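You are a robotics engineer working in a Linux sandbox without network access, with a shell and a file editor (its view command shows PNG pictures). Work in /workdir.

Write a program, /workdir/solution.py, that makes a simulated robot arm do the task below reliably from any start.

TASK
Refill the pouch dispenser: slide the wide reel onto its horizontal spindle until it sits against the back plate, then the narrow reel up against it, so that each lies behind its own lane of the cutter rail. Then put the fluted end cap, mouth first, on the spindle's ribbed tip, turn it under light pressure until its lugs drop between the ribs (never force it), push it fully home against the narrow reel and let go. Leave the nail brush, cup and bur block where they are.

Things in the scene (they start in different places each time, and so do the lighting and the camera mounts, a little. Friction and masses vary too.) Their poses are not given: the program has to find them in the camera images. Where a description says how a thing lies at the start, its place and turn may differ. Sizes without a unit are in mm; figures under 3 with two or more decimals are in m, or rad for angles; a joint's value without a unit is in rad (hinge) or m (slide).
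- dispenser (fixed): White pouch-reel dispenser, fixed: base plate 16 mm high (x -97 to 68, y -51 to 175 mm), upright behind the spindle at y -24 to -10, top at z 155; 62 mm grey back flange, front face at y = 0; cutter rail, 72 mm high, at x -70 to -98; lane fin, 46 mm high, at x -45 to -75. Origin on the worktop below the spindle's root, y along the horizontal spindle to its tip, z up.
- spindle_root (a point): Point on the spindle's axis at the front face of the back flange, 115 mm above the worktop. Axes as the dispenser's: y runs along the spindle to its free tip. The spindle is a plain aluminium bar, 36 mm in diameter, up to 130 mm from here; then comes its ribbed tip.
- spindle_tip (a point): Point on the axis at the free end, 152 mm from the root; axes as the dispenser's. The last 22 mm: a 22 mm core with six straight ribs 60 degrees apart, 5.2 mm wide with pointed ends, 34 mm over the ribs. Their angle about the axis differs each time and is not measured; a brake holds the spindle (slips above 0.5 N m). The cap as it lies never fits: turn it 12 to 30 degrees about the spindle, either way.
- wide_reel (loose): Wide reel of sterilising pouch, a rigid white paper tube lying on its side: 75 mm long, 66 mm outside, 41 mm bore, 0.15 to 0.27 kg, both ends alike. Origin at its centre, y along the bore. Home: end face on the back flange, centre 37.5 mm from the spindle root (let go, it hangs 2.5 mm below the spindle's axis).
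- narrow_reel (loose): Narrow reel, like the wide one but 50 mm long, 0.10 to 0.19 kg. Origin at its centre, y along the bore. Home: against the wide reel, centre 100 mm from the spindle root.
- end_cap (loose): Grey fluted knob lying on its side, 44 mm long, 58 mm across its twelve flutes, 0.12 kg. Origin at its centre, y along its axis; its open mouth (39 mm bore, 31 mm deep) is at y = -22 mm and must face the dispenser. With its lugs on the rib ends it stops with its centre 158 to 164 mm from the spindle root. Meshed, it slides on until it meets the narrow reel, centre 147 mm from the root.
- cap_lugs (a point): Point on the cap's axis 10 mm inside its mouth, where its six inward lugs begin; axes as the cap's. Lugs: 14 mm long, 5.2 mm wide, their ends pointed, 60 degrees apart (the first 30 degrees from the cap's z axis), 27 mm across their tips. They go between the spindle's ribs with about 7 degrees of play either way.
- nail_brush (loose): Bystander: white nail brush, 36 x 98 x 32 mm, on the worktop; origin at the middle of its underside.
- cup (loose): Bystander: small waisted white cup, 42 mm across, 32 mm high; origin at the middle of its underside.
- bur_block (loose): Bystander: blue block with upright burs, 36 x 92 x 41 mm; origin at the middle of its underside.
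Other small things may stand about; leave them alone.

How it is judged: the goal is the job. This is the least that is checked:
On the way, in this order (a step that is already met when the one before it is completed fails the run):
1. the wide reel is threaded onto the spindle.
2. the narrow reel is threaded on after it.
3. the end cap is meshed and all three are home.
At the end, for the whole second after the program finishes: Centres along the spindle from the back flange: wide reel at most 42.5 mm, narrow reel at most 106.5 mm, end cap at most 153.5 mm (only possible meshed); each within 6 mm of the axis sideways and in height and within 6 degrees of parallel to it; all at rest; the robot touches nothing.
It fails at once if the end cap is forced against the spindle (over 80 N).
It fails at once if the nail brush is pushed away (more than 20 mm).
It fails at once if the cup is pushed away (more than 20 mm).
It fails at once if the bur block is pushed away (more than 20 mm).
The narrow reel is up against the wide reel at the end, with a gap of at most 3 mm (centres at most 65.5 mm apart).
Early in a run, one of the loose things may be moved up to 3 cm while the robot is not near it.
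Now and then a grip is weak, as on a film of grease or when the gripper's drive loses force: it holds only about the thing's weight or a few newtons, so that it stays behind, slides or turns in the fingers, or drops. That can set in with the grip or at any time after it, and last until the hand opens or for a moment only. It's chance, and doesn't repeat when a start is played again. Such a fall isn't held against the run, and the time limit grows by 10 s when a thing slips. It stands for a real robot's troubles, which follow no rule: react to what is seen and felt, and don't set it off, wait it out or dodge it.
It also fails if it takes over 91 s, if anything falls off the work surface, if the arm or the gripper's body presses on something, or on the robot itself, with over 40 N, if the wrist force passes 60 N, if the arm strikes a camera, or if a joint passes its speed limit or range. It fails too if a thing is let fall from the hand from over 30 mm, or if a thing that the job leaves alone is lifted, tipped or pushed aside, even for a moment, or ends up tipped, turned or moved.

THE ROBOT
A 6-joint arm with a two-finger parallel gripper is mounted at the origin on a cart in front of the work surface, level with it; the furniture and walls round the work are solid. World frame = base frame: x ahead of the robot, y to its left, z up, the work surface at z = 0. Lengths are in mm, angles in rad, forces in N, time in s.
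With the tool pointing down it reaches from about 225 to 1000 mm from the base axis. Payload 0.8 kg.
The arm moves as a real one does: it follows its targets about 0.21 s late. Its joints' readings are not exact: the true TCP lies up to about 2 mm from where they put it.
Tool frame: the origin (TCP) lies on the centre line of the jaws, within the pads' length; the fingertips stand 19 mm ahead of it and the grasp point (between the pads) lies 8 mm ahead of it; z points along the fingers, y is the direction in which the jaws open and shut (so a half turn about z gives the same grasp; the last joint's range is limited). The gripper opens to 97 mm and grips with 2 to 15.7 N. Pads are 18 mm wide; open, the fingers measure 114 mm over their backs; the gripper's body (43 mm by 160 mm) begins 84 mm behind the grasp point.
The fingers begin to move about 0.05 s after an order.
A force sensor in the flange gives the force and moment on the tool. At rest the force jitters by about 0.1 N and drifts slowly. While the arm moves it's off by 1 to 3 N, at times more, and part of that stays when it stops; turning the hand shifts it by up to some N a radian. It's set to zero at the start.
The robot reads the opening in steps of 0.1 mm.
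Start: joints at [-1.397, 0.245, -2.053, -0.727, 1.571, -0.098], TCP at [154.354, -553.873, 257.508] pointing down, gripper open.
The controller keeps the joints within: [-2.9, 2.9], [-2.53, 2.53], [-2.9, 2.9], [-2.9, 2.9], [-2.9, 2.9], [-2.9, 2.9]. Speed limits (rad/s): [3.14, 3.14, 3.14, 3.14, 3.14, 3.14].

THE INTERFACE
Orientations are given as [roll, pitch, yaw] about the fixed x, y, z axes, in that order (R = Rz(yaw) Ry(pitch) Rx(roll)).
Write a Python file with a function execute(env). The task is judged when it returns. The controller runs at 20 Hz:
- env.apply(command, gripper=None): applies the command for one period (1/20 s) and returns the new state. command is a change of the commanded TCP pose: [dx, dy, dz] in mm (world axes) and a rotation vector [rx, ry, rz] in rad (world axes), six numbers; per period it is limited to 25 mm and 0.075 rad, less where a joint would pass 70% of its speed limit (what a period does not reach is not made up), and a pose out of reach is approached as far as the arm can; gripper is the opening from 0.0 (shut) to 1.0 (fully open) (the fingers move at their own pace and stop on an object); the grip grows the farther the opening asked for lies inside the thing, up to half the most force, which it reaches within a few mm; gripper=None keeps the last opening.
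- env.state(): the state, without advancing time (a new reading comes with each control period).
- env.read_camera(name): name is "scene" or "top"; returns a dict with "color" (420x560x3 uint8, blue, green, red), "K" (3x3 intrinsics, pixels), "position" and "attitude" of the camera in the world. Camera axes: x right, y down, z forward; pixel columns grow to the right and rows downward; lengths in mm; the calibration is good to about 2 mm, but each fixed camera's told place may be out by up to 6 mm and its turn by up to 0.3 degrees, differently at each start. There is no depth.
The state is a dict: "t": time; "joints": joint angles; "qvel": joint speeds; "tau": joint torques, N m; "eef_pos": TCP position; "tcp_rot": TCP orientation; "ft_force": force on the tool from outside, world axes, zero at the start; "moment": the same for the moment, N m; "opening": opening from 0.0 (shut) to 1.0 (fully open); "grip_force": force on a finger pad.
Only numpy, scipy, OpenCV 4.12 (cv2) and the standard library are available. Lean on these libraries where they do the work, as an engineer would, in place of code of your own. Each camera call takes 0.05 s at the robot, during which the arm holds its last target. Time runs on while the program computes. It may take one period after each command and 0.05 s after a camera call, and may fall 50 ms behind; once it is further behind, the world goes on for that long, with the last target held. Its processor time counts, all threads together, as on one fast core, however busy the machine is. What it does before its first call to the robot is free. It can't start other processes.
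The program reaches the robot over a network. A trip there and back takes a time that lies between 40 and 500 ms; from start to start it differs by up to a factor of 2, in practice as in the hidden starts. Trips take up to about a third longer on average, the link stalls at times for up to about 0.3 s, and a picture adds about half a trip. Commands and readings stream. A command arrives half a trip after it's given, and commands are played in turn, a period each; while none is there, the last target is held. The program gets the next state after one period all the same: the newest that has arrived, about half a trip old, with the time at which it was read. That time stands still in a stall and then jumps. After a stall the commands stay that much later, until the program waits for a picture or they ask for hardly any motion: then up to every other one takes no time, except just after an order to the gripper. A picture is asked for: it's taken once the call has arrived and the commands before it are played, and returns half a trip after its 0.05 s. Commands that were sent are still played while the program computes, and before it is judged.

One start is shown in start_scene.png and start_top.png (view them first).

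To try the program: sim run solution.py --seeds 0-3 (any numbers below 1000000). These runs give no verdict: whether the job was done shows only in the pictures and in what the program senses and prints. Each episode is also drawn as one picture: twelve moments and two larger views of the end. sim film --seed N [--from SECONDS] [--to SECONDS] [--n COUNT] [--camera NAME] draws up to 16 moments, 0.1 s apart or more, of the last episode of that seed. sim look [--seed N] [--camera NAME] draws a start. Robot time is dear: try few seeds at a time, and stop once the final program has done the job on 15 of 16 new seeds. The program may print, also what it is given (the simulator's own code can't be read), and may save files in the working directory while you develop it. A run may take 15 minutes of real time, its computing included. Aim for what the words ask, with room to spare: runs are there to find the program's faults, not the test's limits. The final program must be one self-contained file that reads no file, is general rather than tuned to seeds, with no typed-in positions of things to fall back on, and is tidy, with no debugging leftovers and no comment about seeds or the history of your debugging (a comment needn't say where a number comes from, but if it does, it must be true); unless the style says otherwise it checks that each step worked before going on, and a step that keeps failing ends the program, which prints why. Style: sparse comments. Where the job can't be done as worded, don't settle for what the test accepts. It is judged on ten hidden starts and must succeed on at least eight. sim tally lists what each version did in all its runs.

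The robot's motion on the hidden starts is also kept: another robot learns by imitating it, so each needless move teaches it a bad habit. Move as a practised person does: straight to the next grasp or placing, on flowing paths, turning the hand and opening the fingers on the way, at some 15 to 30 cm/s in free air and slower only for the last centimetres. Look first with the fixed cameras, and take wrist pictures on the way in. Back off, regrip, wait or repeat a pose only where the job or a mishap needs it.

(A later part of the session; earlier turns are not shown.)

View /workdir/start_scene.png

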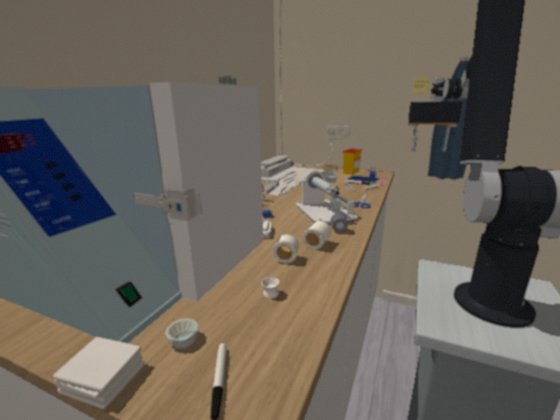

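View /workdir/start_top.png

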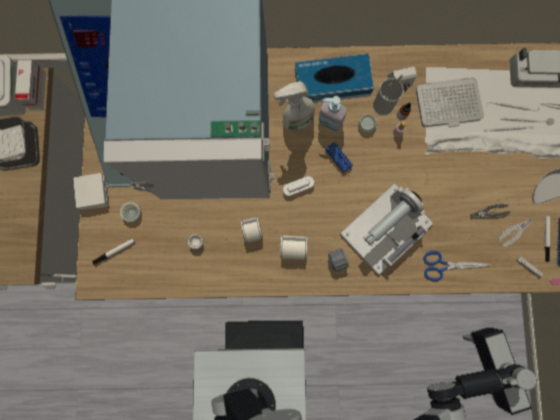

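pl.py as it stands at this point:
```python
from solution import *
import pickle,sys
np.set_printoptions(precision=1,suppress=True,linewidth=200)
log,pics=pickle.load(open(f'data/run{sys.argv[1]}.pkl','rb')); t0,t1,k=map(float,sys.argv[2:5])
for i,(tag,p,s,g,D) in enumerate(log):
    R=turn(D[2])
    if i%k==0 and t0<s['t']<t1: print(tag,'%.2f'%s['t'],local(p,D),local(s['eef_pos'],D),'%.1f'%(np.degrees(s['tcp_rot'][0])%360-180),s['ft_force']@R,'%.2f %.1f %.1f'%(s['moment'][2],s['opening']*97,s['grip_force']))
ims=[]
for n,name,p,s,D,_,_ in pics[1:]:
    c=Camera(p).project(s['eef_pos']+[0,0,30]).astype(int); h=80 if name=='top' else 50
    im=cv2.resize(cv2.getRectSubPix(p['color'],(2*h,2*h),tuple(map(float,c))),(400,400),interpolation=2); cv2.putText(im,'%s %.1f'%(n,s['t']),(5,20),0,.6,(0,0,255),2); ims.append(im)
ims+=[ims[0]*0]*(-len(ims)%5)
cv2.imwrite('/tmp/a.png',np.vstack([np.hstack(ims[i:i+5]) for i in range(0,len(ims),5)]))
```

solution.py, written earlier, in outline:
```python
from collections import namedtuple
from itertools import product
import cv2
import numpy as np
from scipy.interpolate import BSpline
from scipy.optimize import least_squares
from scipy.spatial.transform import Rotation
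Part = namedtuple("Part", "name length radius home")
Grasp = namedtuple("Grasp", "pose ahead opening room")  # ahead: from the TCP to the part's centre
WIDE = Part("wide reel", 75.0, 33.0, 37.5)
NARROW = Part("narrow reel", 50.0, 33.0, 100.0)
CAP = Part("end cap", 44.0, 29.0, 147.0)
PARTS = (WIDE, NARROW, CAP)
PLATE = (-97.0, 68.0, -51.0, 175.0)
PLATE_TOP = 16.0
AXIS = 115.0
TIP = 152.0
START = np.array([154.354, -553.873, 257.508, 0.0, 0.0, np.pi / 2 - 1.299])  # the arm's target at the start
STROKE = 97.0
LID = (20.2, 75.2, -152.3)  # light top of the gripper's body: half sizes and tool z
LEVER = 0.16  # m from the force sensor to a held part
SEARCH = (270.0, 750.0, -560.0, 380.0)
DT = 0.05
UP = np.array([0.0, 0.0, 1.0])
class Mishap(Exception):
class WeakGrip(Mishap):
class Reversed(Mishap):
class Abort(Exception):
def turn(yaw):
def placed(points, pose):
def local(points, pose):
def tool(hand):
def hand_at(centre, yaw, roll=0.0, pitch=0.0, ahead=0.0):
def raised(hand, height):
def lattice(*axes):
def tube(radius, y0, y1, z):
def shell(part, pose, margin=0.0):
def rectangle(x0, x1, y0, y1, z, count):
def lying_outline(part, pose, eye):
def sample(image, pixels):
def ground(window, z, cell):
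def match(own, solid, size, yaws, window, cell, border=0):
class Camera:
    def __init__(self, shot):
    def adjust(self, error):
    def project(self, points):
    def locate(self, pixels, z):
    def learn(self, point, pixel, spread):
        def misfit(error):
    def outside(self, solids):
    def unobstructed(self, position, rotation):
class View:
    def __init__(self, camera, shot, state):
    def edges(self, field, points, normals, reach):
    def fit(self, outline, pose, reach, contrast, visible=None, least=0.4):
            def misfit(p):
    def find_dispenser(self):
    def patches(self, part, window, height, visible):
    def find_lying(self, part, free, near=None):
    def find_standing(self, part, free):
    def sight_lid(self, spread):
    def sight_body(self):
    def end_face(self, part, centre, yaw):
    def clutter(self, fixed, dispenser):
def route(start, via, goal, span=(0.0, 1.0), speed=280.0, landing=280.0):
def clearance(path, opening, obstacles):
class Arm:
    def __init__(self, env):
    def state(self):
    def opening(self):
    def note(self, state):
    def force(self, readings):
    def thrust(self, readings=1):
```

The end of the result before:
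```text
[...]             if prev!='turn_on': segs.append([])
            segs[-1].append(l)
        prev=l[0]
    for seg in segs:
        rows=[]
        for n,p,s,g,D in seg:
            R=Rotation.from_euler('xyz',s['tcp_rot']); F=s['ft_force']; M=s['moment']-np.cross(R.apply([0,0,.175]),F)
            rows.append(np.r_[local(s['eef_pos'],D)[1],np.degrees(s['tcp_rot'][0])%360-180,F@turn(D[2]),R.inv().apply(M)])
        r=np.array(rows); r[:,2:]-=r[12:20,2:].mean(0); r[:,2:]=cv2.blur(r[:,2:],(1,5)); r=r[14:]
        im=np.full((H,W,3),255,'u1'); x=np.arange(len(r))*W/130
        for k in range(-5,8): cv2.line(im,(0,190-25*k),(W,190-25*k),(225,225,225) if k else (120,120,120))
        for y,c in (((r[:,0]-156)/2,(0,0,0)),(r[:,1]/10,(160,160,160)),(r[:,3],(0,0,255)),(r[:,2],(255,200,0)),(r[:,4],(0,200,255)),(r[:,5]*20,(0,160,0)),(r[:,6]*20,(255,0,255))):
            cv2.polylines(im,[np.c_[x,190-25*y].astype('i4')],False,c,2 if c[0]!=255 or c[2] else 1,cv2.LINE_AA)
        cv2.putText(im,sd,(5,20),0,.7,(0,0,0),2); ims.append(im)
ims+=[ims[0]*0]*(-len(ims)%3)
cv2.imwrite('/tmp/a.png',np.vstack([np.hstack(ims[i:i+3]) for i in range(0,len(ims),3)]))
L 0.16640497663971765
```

```bash
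cd /workdir && python3 tm.py 14 5 0 2 3 4 6 7 8 12 >/dev/null; cp /tmp/a.png /tmp/b.png; python3 pl.py 14 0 0 1; sed -n '/def turn_on/,/def mesh/p' v3.py
```

View /tmp/b.png

View /tmp/a.png

```text
    def turn_on(self, roll):
        """Put the cap on turning, keep turning under light pressure until it drops in, and push it home.

        Returns True if it met the narrow reel, False if it went in without, None if it would not go in.
        """
        arm, last = self.arm, max(roll - np.radians(52), np.radians(-62))
        # The turn starts before the lugs touch: the joints take up their friction while the cap is free,
        # and the next gap is then either right here or down the slope of the rib ends.
        for y, turned in np.linspace([self.gate(CAP), 0], [166, np.radians(13.5)], 19)[1:]:
            arm.step(self.on_axis(y, roll - turned))
        roll -= turned
        zero = arm.thrust(5)
        for _ in range(round(9 / DT)):
            push, depth = arm.thrust() - zero, self.depth()
            if self.lost(CAP):
                raise Mishap("the grip gave way")
            if depth < 152 and (push > 4.5 or y < CAP.home - 7):
                return push > 4.5
            if push > 9 or roll < last:
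                break
            touch = np.interp(depth, [152, 154, 156], [4, 2.2, 0.7])
            if push > touch and depth > 152:  # follow the slope; more feed would tip the cap in the fingers
                rate, feed = np.radians(12), np.interp(push - touch, [1, 4], [3.8, -1])
            elif depth > 154.5:
                rate, feed = np.radians(1.8) * (y > 156), 5.5
            else:
                rate, feed = 0.0, 12.0
            y, roll = y - DT * feed, roll - DT * rate
            arm.step(self.on_axis(y, roll))
        return None

    def mesh(self):
```

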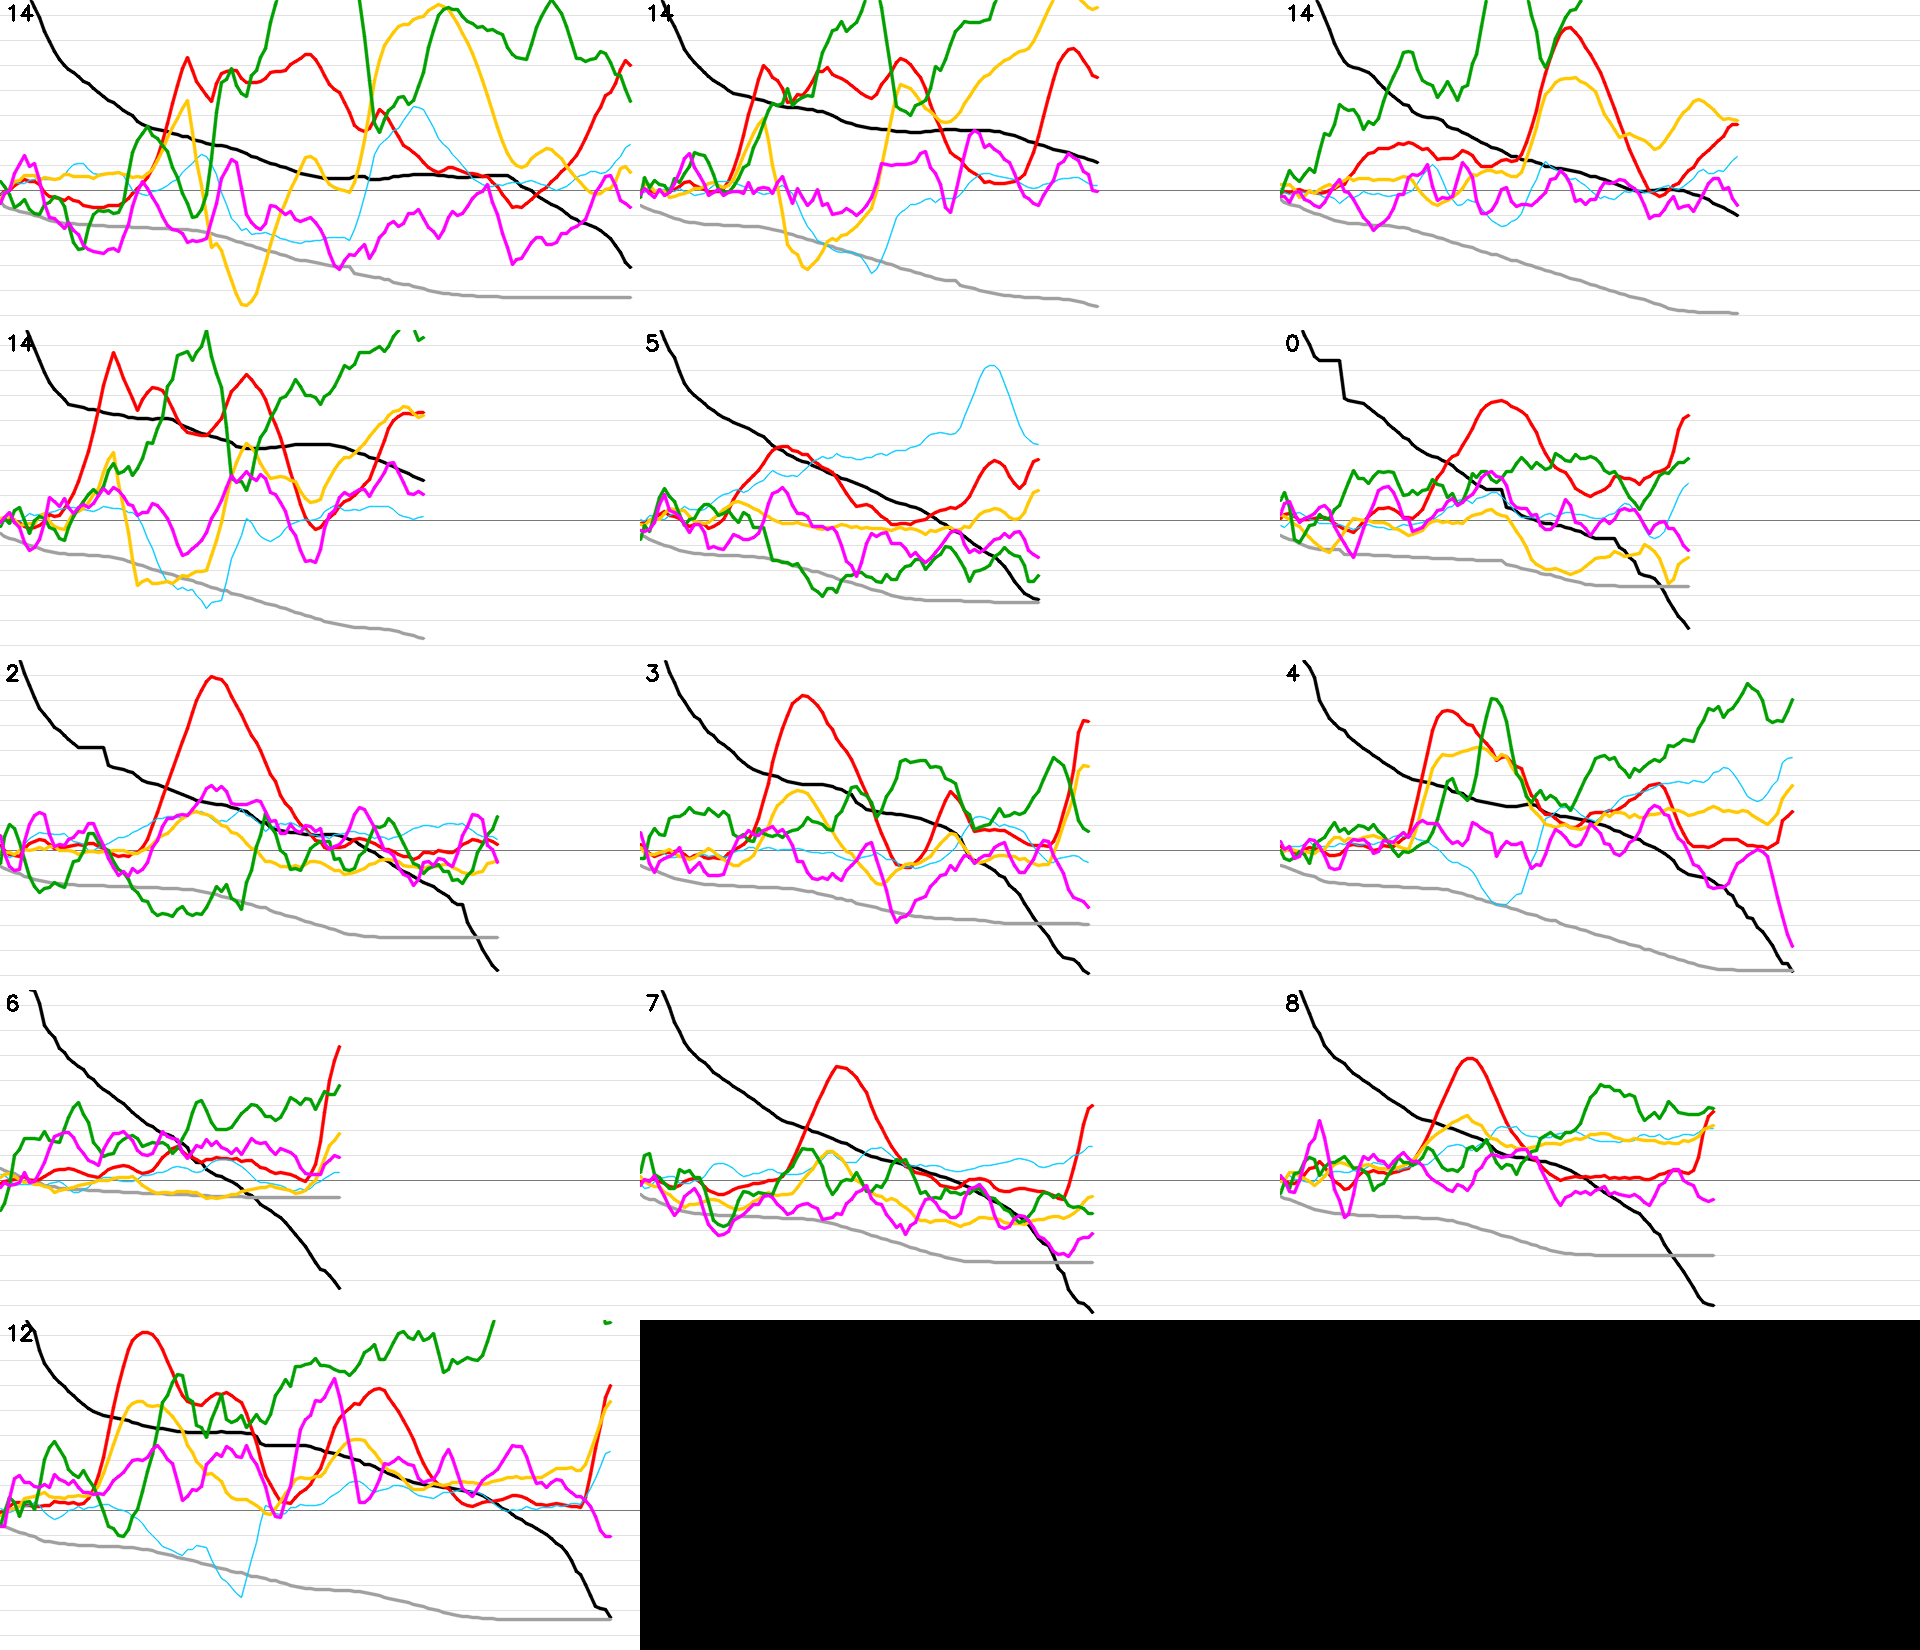

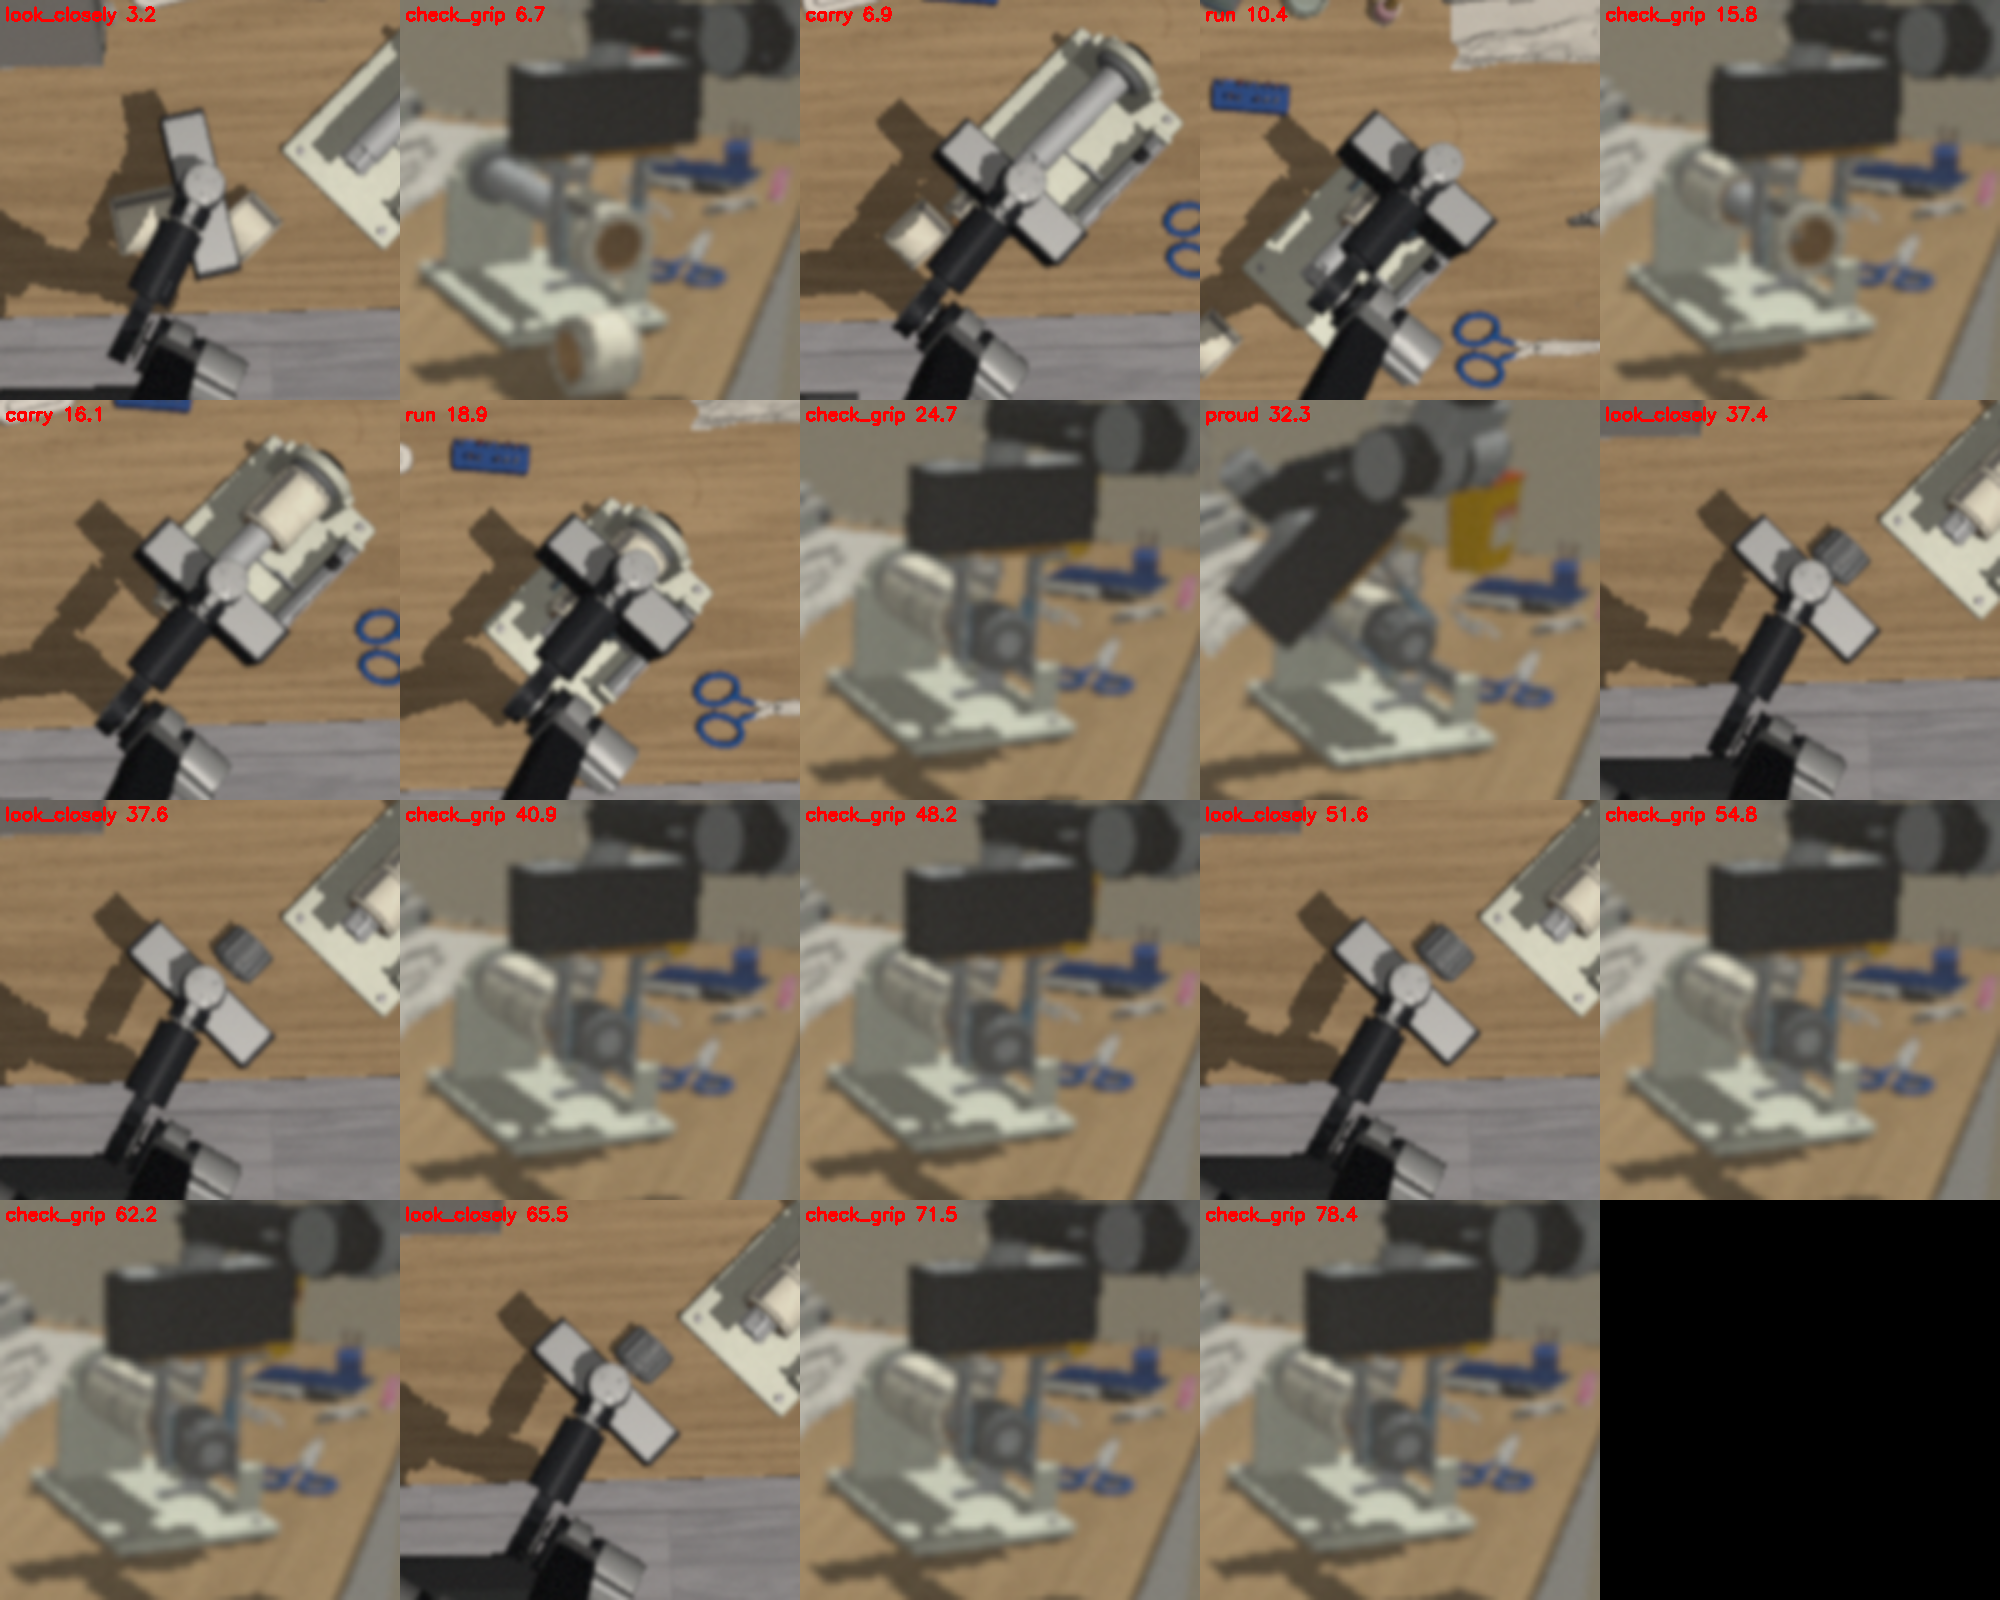

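```bash
cd /workdir && python3 pl.py 5 22 30 2; python3 - <<'E'
import pickle,numpy as np
from solution import *
for sd in (0,2,3,4,5,6,7,8,12,14):
    log,pics=pickle.load(open(f'data/run{sd}.pkl','rb'))
    # lag: target vs measured during first carry
    P=np.array([l[1] for l in log]); Q=np.array([l[2]['eef_pos'] for l in log])
    idx=[i for i,l in enumerate(log) if l[0]=='carry']
    e=[np.mean(np.linalg.norm(P[np.array(idx)-k]-Q[idx],axis=1)) for k in range(20)]
    print(sd,np.argmin(e)*.05)
E
```

```text
turn_on 22.31 [ -0.  183.  111.8] [  0.9 185.  112.3] -0.0 [-0.   0.  -1.2] 0.00 58.2 7.8
turn_on 22.40 [ -0.1 181.  111.8] [  0.5 184.6 112.2] -0.0 [-0.4 -0.1 -0.7] -0.00 58.2 7.8
turn_on 22.50 [ -0.2 179.  111.8] [  0.1 183.8 112.3] -0.1 [-1.2 -0.  -1.1] 0.01 58.2 7.8
turn_on 22.61 [ -0.3 177.  111.8] [ -1.9 181.5 112.2] -1.0 [-1.   0.2 -1. ] 0.03 58.2 7.8
turn_on 22.68 [ -0.4 175.  111.8] [ -2.5 180.1 112. ] -1.8 [-0.4  0.1 -1.1] -0.01 58.2 7.8
turn_on 22.81 [ -0.5 173.  111.8] [ -2.1 178.1 111.9] -3.5 [ 0.3 -0.1 -1.1] 0.00 58.2 7.8
turn_on 22.89 [ -0.5 171.  111.8] [ -1.5 176.9 111.8] -4.7 [-0.   0.4 -1.4] -0.00 58.2 7.8
turn_on 23.00 [ -0.6 169.  111.8] [ -1.  175.1 111.8] -6.3 [ 0.2  0.1 -1.8] -0.00 58.2 7.8
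turn_on 23.11 [ -0.7 167.  111.8] [ -0.6 173.3 111.7] -7.9 [ 0.6 -0.1 -1.9] 0.01 58.2 7.8
turn_on 23.20 [ -0.8 165.7 111.9] [ -0.5 171.6 111.7] -9.3 [ 0.5  0.3 -1. ] -0.01 58.2 7.8
turn_on 23.31 [ -0.8 165.2 111.9] [ -0.5 169.6 111.8] -10.8 [-0.4  1.1 -1.8] 0.02 58.2 7.8
turn_on 23.40 [ -0.8 164.6 111.9] [ -0.5 167.9 111.8] -12.0 [ 0.5 -0.4 -0.5] -0.02 58.2 7.8
turn_on 23.51 [ -0.8 164.1 111.9] [ -0.5 166.3 111.9] -13.0 [ 0.7  0.1 -1.3] -0.03 58.2 7.8
turn_on 23.61 [ -0.8 163.5 111.9] [ -0.6 165.6 111.8] -13.5 [ 0.1 -0.1 -2. ] -0.02 58.2 7.8
turn_on 23.71 [ -0.8 163.  111.9] [ -0.6 165.  111.8] -13.8 [ 0.6  0.4 -1.4] -0.01 58.2 7.8
turn_on 23.81 [ -0.8 162.4 111.9] [ -0.7 164.4 111.8] -14.0 [ 0.9 -0.5 -1.7] -0.01 58.2 7.8
turn_on 23.90 [ -0.8 161.9 111.9] [ -0.7 164.  111.8] -14.2 [ 1.5  0.6 -0.8] -0.06 58.2 7.8
turn_on 24.01 [ -0.9 161.4 111.9] [ -0.7 163.7 111.7] -14.4 [ 1.1  1.6 -0.7] -0.10 58.2 7.8
turn_on 24.11 [ -0.9 161.  111.9] [ -0.8 163.3 111.5] -14.6 [ 1.3  1.7 -1. ] -0.12 58.2 7.8
turn_on 24.21 [ -1.  160.7 111.9] [ -0.9 162.9 111.4] -14.9 [ 1.5  2.4 -0.9] -0.13 58.2 7.8
turn_on 24.31 [ -1.1 160.5 111.9] [ -1.  162.3 111.4] -15.5 [ 2.2  2.6 -1.4] -0.16 58.2 7.8
turn_on 24.40 [ -1.1 160.2 112. ] [ -1.1 161.8 111.5] -16.4 [ 2.1  3.5 -1.6] -0.15 58.2 7.9
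turn_on 24.50 [ -1.2 160.  112. ] [ -1.1 161.2 111.6] -17.5 [ 1.6  3.1 -1.7] -0.17 58.2 7.9
turn_on 24.60 [ -1.2 159.8 112. ] [ -1.2 160.9 111.7] -18.6 [ 1.4  3.  -1.6] -0.19 58.2 7.9
turn_on 24.69 [ -1.3 159.6 112. ] [ -1.2 160.6 111.8] -19.7 [ 2.2  3.1 -1.2] -0.20 58.2 7.9
turn_on 24.78 [ -1.3 159.4 112.1] [ -1.2 160.2 111.9] -20.8 [ 2.7  2.9 -2. ] -0.21 58.2 7.9
turn_on 24.91 [ -1.3 159.2 112.1] [ -1.2 159.8 112. ] -22.3 [ 2.7  2.2 -2.1] -0.20 58.2 7.9
turn_on 25.00 [ -1.3 158.9 112.1] [ -1.2 159.5 112.1] -23.4 [ 2.1  2.2 -1.6] -0.17 58.2 7.9
turn_on 25.11 [ -1.3 158.5 112.1] [ -1.3 159.2 112.2] -24.7 [ 3.2  0.8 -1.5] -0.18 58.2 7.9
turn_on 25.21 [ -1.3 158.2 112.2] [ -1.3 158.9 112.2] -25.9 [ 2.6  0.6 -1.9] -0.14 58.2 7.9
turn_on 25.30 [ -1.3 157.8 112.2] [ -1.4 158.6 112.3] -27.0 [ 2.5  1.  -1.9] -0.14 58.2 7.9
turn_on 25.41 [ -1.3 157.4 112.2] [ -1.4 158.2 112.3] -28.3 [ 2.5  0.9 -1.5] -0.09 58.2 7.9
turn_on 25.51 [ -1.3 156.9 112.2] [ -1.4 157.7 112.4] -29.5 [ 2.6 -0.2 -1.9] -0.08 58.2 7.9
turn_on 25.61 [ -1.3 156.3 112.2] [ -1.2 157.4 112.4] -30.6 [ 2.6  0.4 -1.9] -0.06 58.2 7.9
turn_on 25.70 [ -1.3 155.8 112.2] [ -1.1 157.2 112.3] -31.3 [ 3.1  0.3 -1.7] -0.06 58.2 7.9
turn_on 25.80 [ -1.3 155.2 112.2] [ -1.1 157.  112.3] -31.7 [ 2.7 -0.1 -2.3] -0.06 58.2 7.9
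turn_on 25.91 [ -1.3 154.7 112.2] [ -1.1 156.6 112.2] -32.0 [ 3.3  0.7 -2.1] -0.10 58.2 7.9
turn_on 26.01 [ -1.3 154.1 112.2] [ -1.1 156.1 112.2] -32.2 [ 3.9  0.2 -2.2] -0.12 58.2 7.9
turn_on 26.09 [ -1.3 153.7 112.3] [ -1.1 155.7 112.2] -32.3 [ 3.4  0.9 -1.8] -0.13 58.2 7.9
turn_on 26.21 [ -1.3 153.1 112.3] [ -1.  155.1 112.2] -32.3 [ 3.4  0.6 -1.6] -0.12 58.2 7.9
turn_on 26.29 [ -1.3 152.6 112.3] [ -1.  154.6 112.3] -32.4 [ 3.6  0.7 -2.1] -0.12 58.2 7.9
turn_on 26.41 [ -1.3 151.7 112.3] [ -1.  154.  112.2] -32.6 [ 5.7  1.6 -1.3] -0.23 58.2 7.9
turn_on 26.51 [ -1.2 150.5 112.3] [ -1.1 153.5 112.2] -32.8 [ 6.1  2.6 -0.9] -0.26 58.2 7.8
turn_on 26.59 [ -1.  149.8 112.3] [ -1.  153.1 112.2] -32.8 [ 6.5  2.8 -0.9] -0.30 58.2 7.8
turn_on 26.69 [ -0.8 148.6 112.3] [ -1.  152.3 112.2] -32.9 [ 5.8  2.4 -1.4] -0.28 58.2 7.8
turn_on 26.81 [ -0.6 147.4 112.3] [ -0.7 151.1 112.3] -33.0 [ 3.9  1.9 -1.5] -0.19 58.2 7.9
turn_on 26.91 [ -0.5 146.2 112.3] [ -0.5 150.1 112.4] -33.1 [ 3.2  1.2 -1.6] -0.14 58.2 7.9
turn_on 27.00 [ -0.5 145.  112.3] [ -0.2 149.7 112.2] -33.1 [3.2 3.1 0.1] -0.41 58.2 7.9
mount 27.33 [ -0.5 144.4 112.3] [  0.6 147.2 111.7] -33.0 [3.7 8.5 2. ] -1.01 58.2 7.9
mount 27.43 [ -0.5 144.4 112.3] [  0.5 147.2 111.4] -33.1 [3.8 8.7 2.2] -1.04 58.2 7.9
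finish 27.45 [ -0.5 144.4 112.3] [  0.4 146.4 111.8] -33.1 [ 2.7 -0.9 -0.7] -0.05 59.2 0.2
finish 27.63 [ -0.4 148.3 112.3] [  0.2 143.6 112.9] -33.0 [ 2.4 -0.  -0.7] -0.05 81.0 0.0
finish 27.74 [ -0.  160.  113.7] [ -0.1 143.4 112.9] -33.0 [ 2.5 -0.4 -1. ] -0.04 83.7 0.0
finish 27.82 [  0.5 178.6 119.8] [ -0.2 143.4 112.9] -33.0 [ 2.6 -0.1 -1.2] -0.06 83.9 0.0
finish 27.94 [  0.8 196.5 130.9] [ -0.1 143.2 112.9] -33.0 [ 2.7 -0.1 -1.1] -0.06 84.0 0.0
finish 28.04 [  1.  207.4 140.7] [ -0.6 144.2 112.4] -33.0 [ 2.  -0.4  0.7] -0.03 84.0 0.0
finish 28.14 [  1.1 217.2 151.7] [ -2.1 154.  110.9] -33.1 [ 2.3 -0.4 -1.2] -0.06 84.0 0.0
finish 28.24 [  1.2 226.  163.4] [ -1.2 169.5 115.9] -32.9 [ 3.7  0.1 -1.6] -0.09 84.0 0.0
finish 28.33 [  1.3 233.1 174.5] [ -0.2 184.4 123.7] -31.0 [ 3.5 -0.6  0.5] -0.07 84.0 0.0
finish 28.43 [  1.3 237.6 182.3] [  1.9 197.5 132.4] -27.3 [ 3.6 -2.2 -1.1] -0.07 84.0 0.0
finish 28.52 [  1.3 239.7 186.2] [  2.9 209.6 142.5] -22.0 [ 1.6  0.9 -0.6] -0.04 84.0 0.0
finish 28.63 [  1.3 240.  186.7] [  2.9 220.4 154.3] -15.7 [-0.2  0.3 -0.5] -0.03 84.0 0.0
0 0.35000000000000003
2 0.4
3 0.4
4 0.4
5 0.35000000000000003
6 0.4
7 0.4
8 0.35000000000000003
12 0.4
14 0.4
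```

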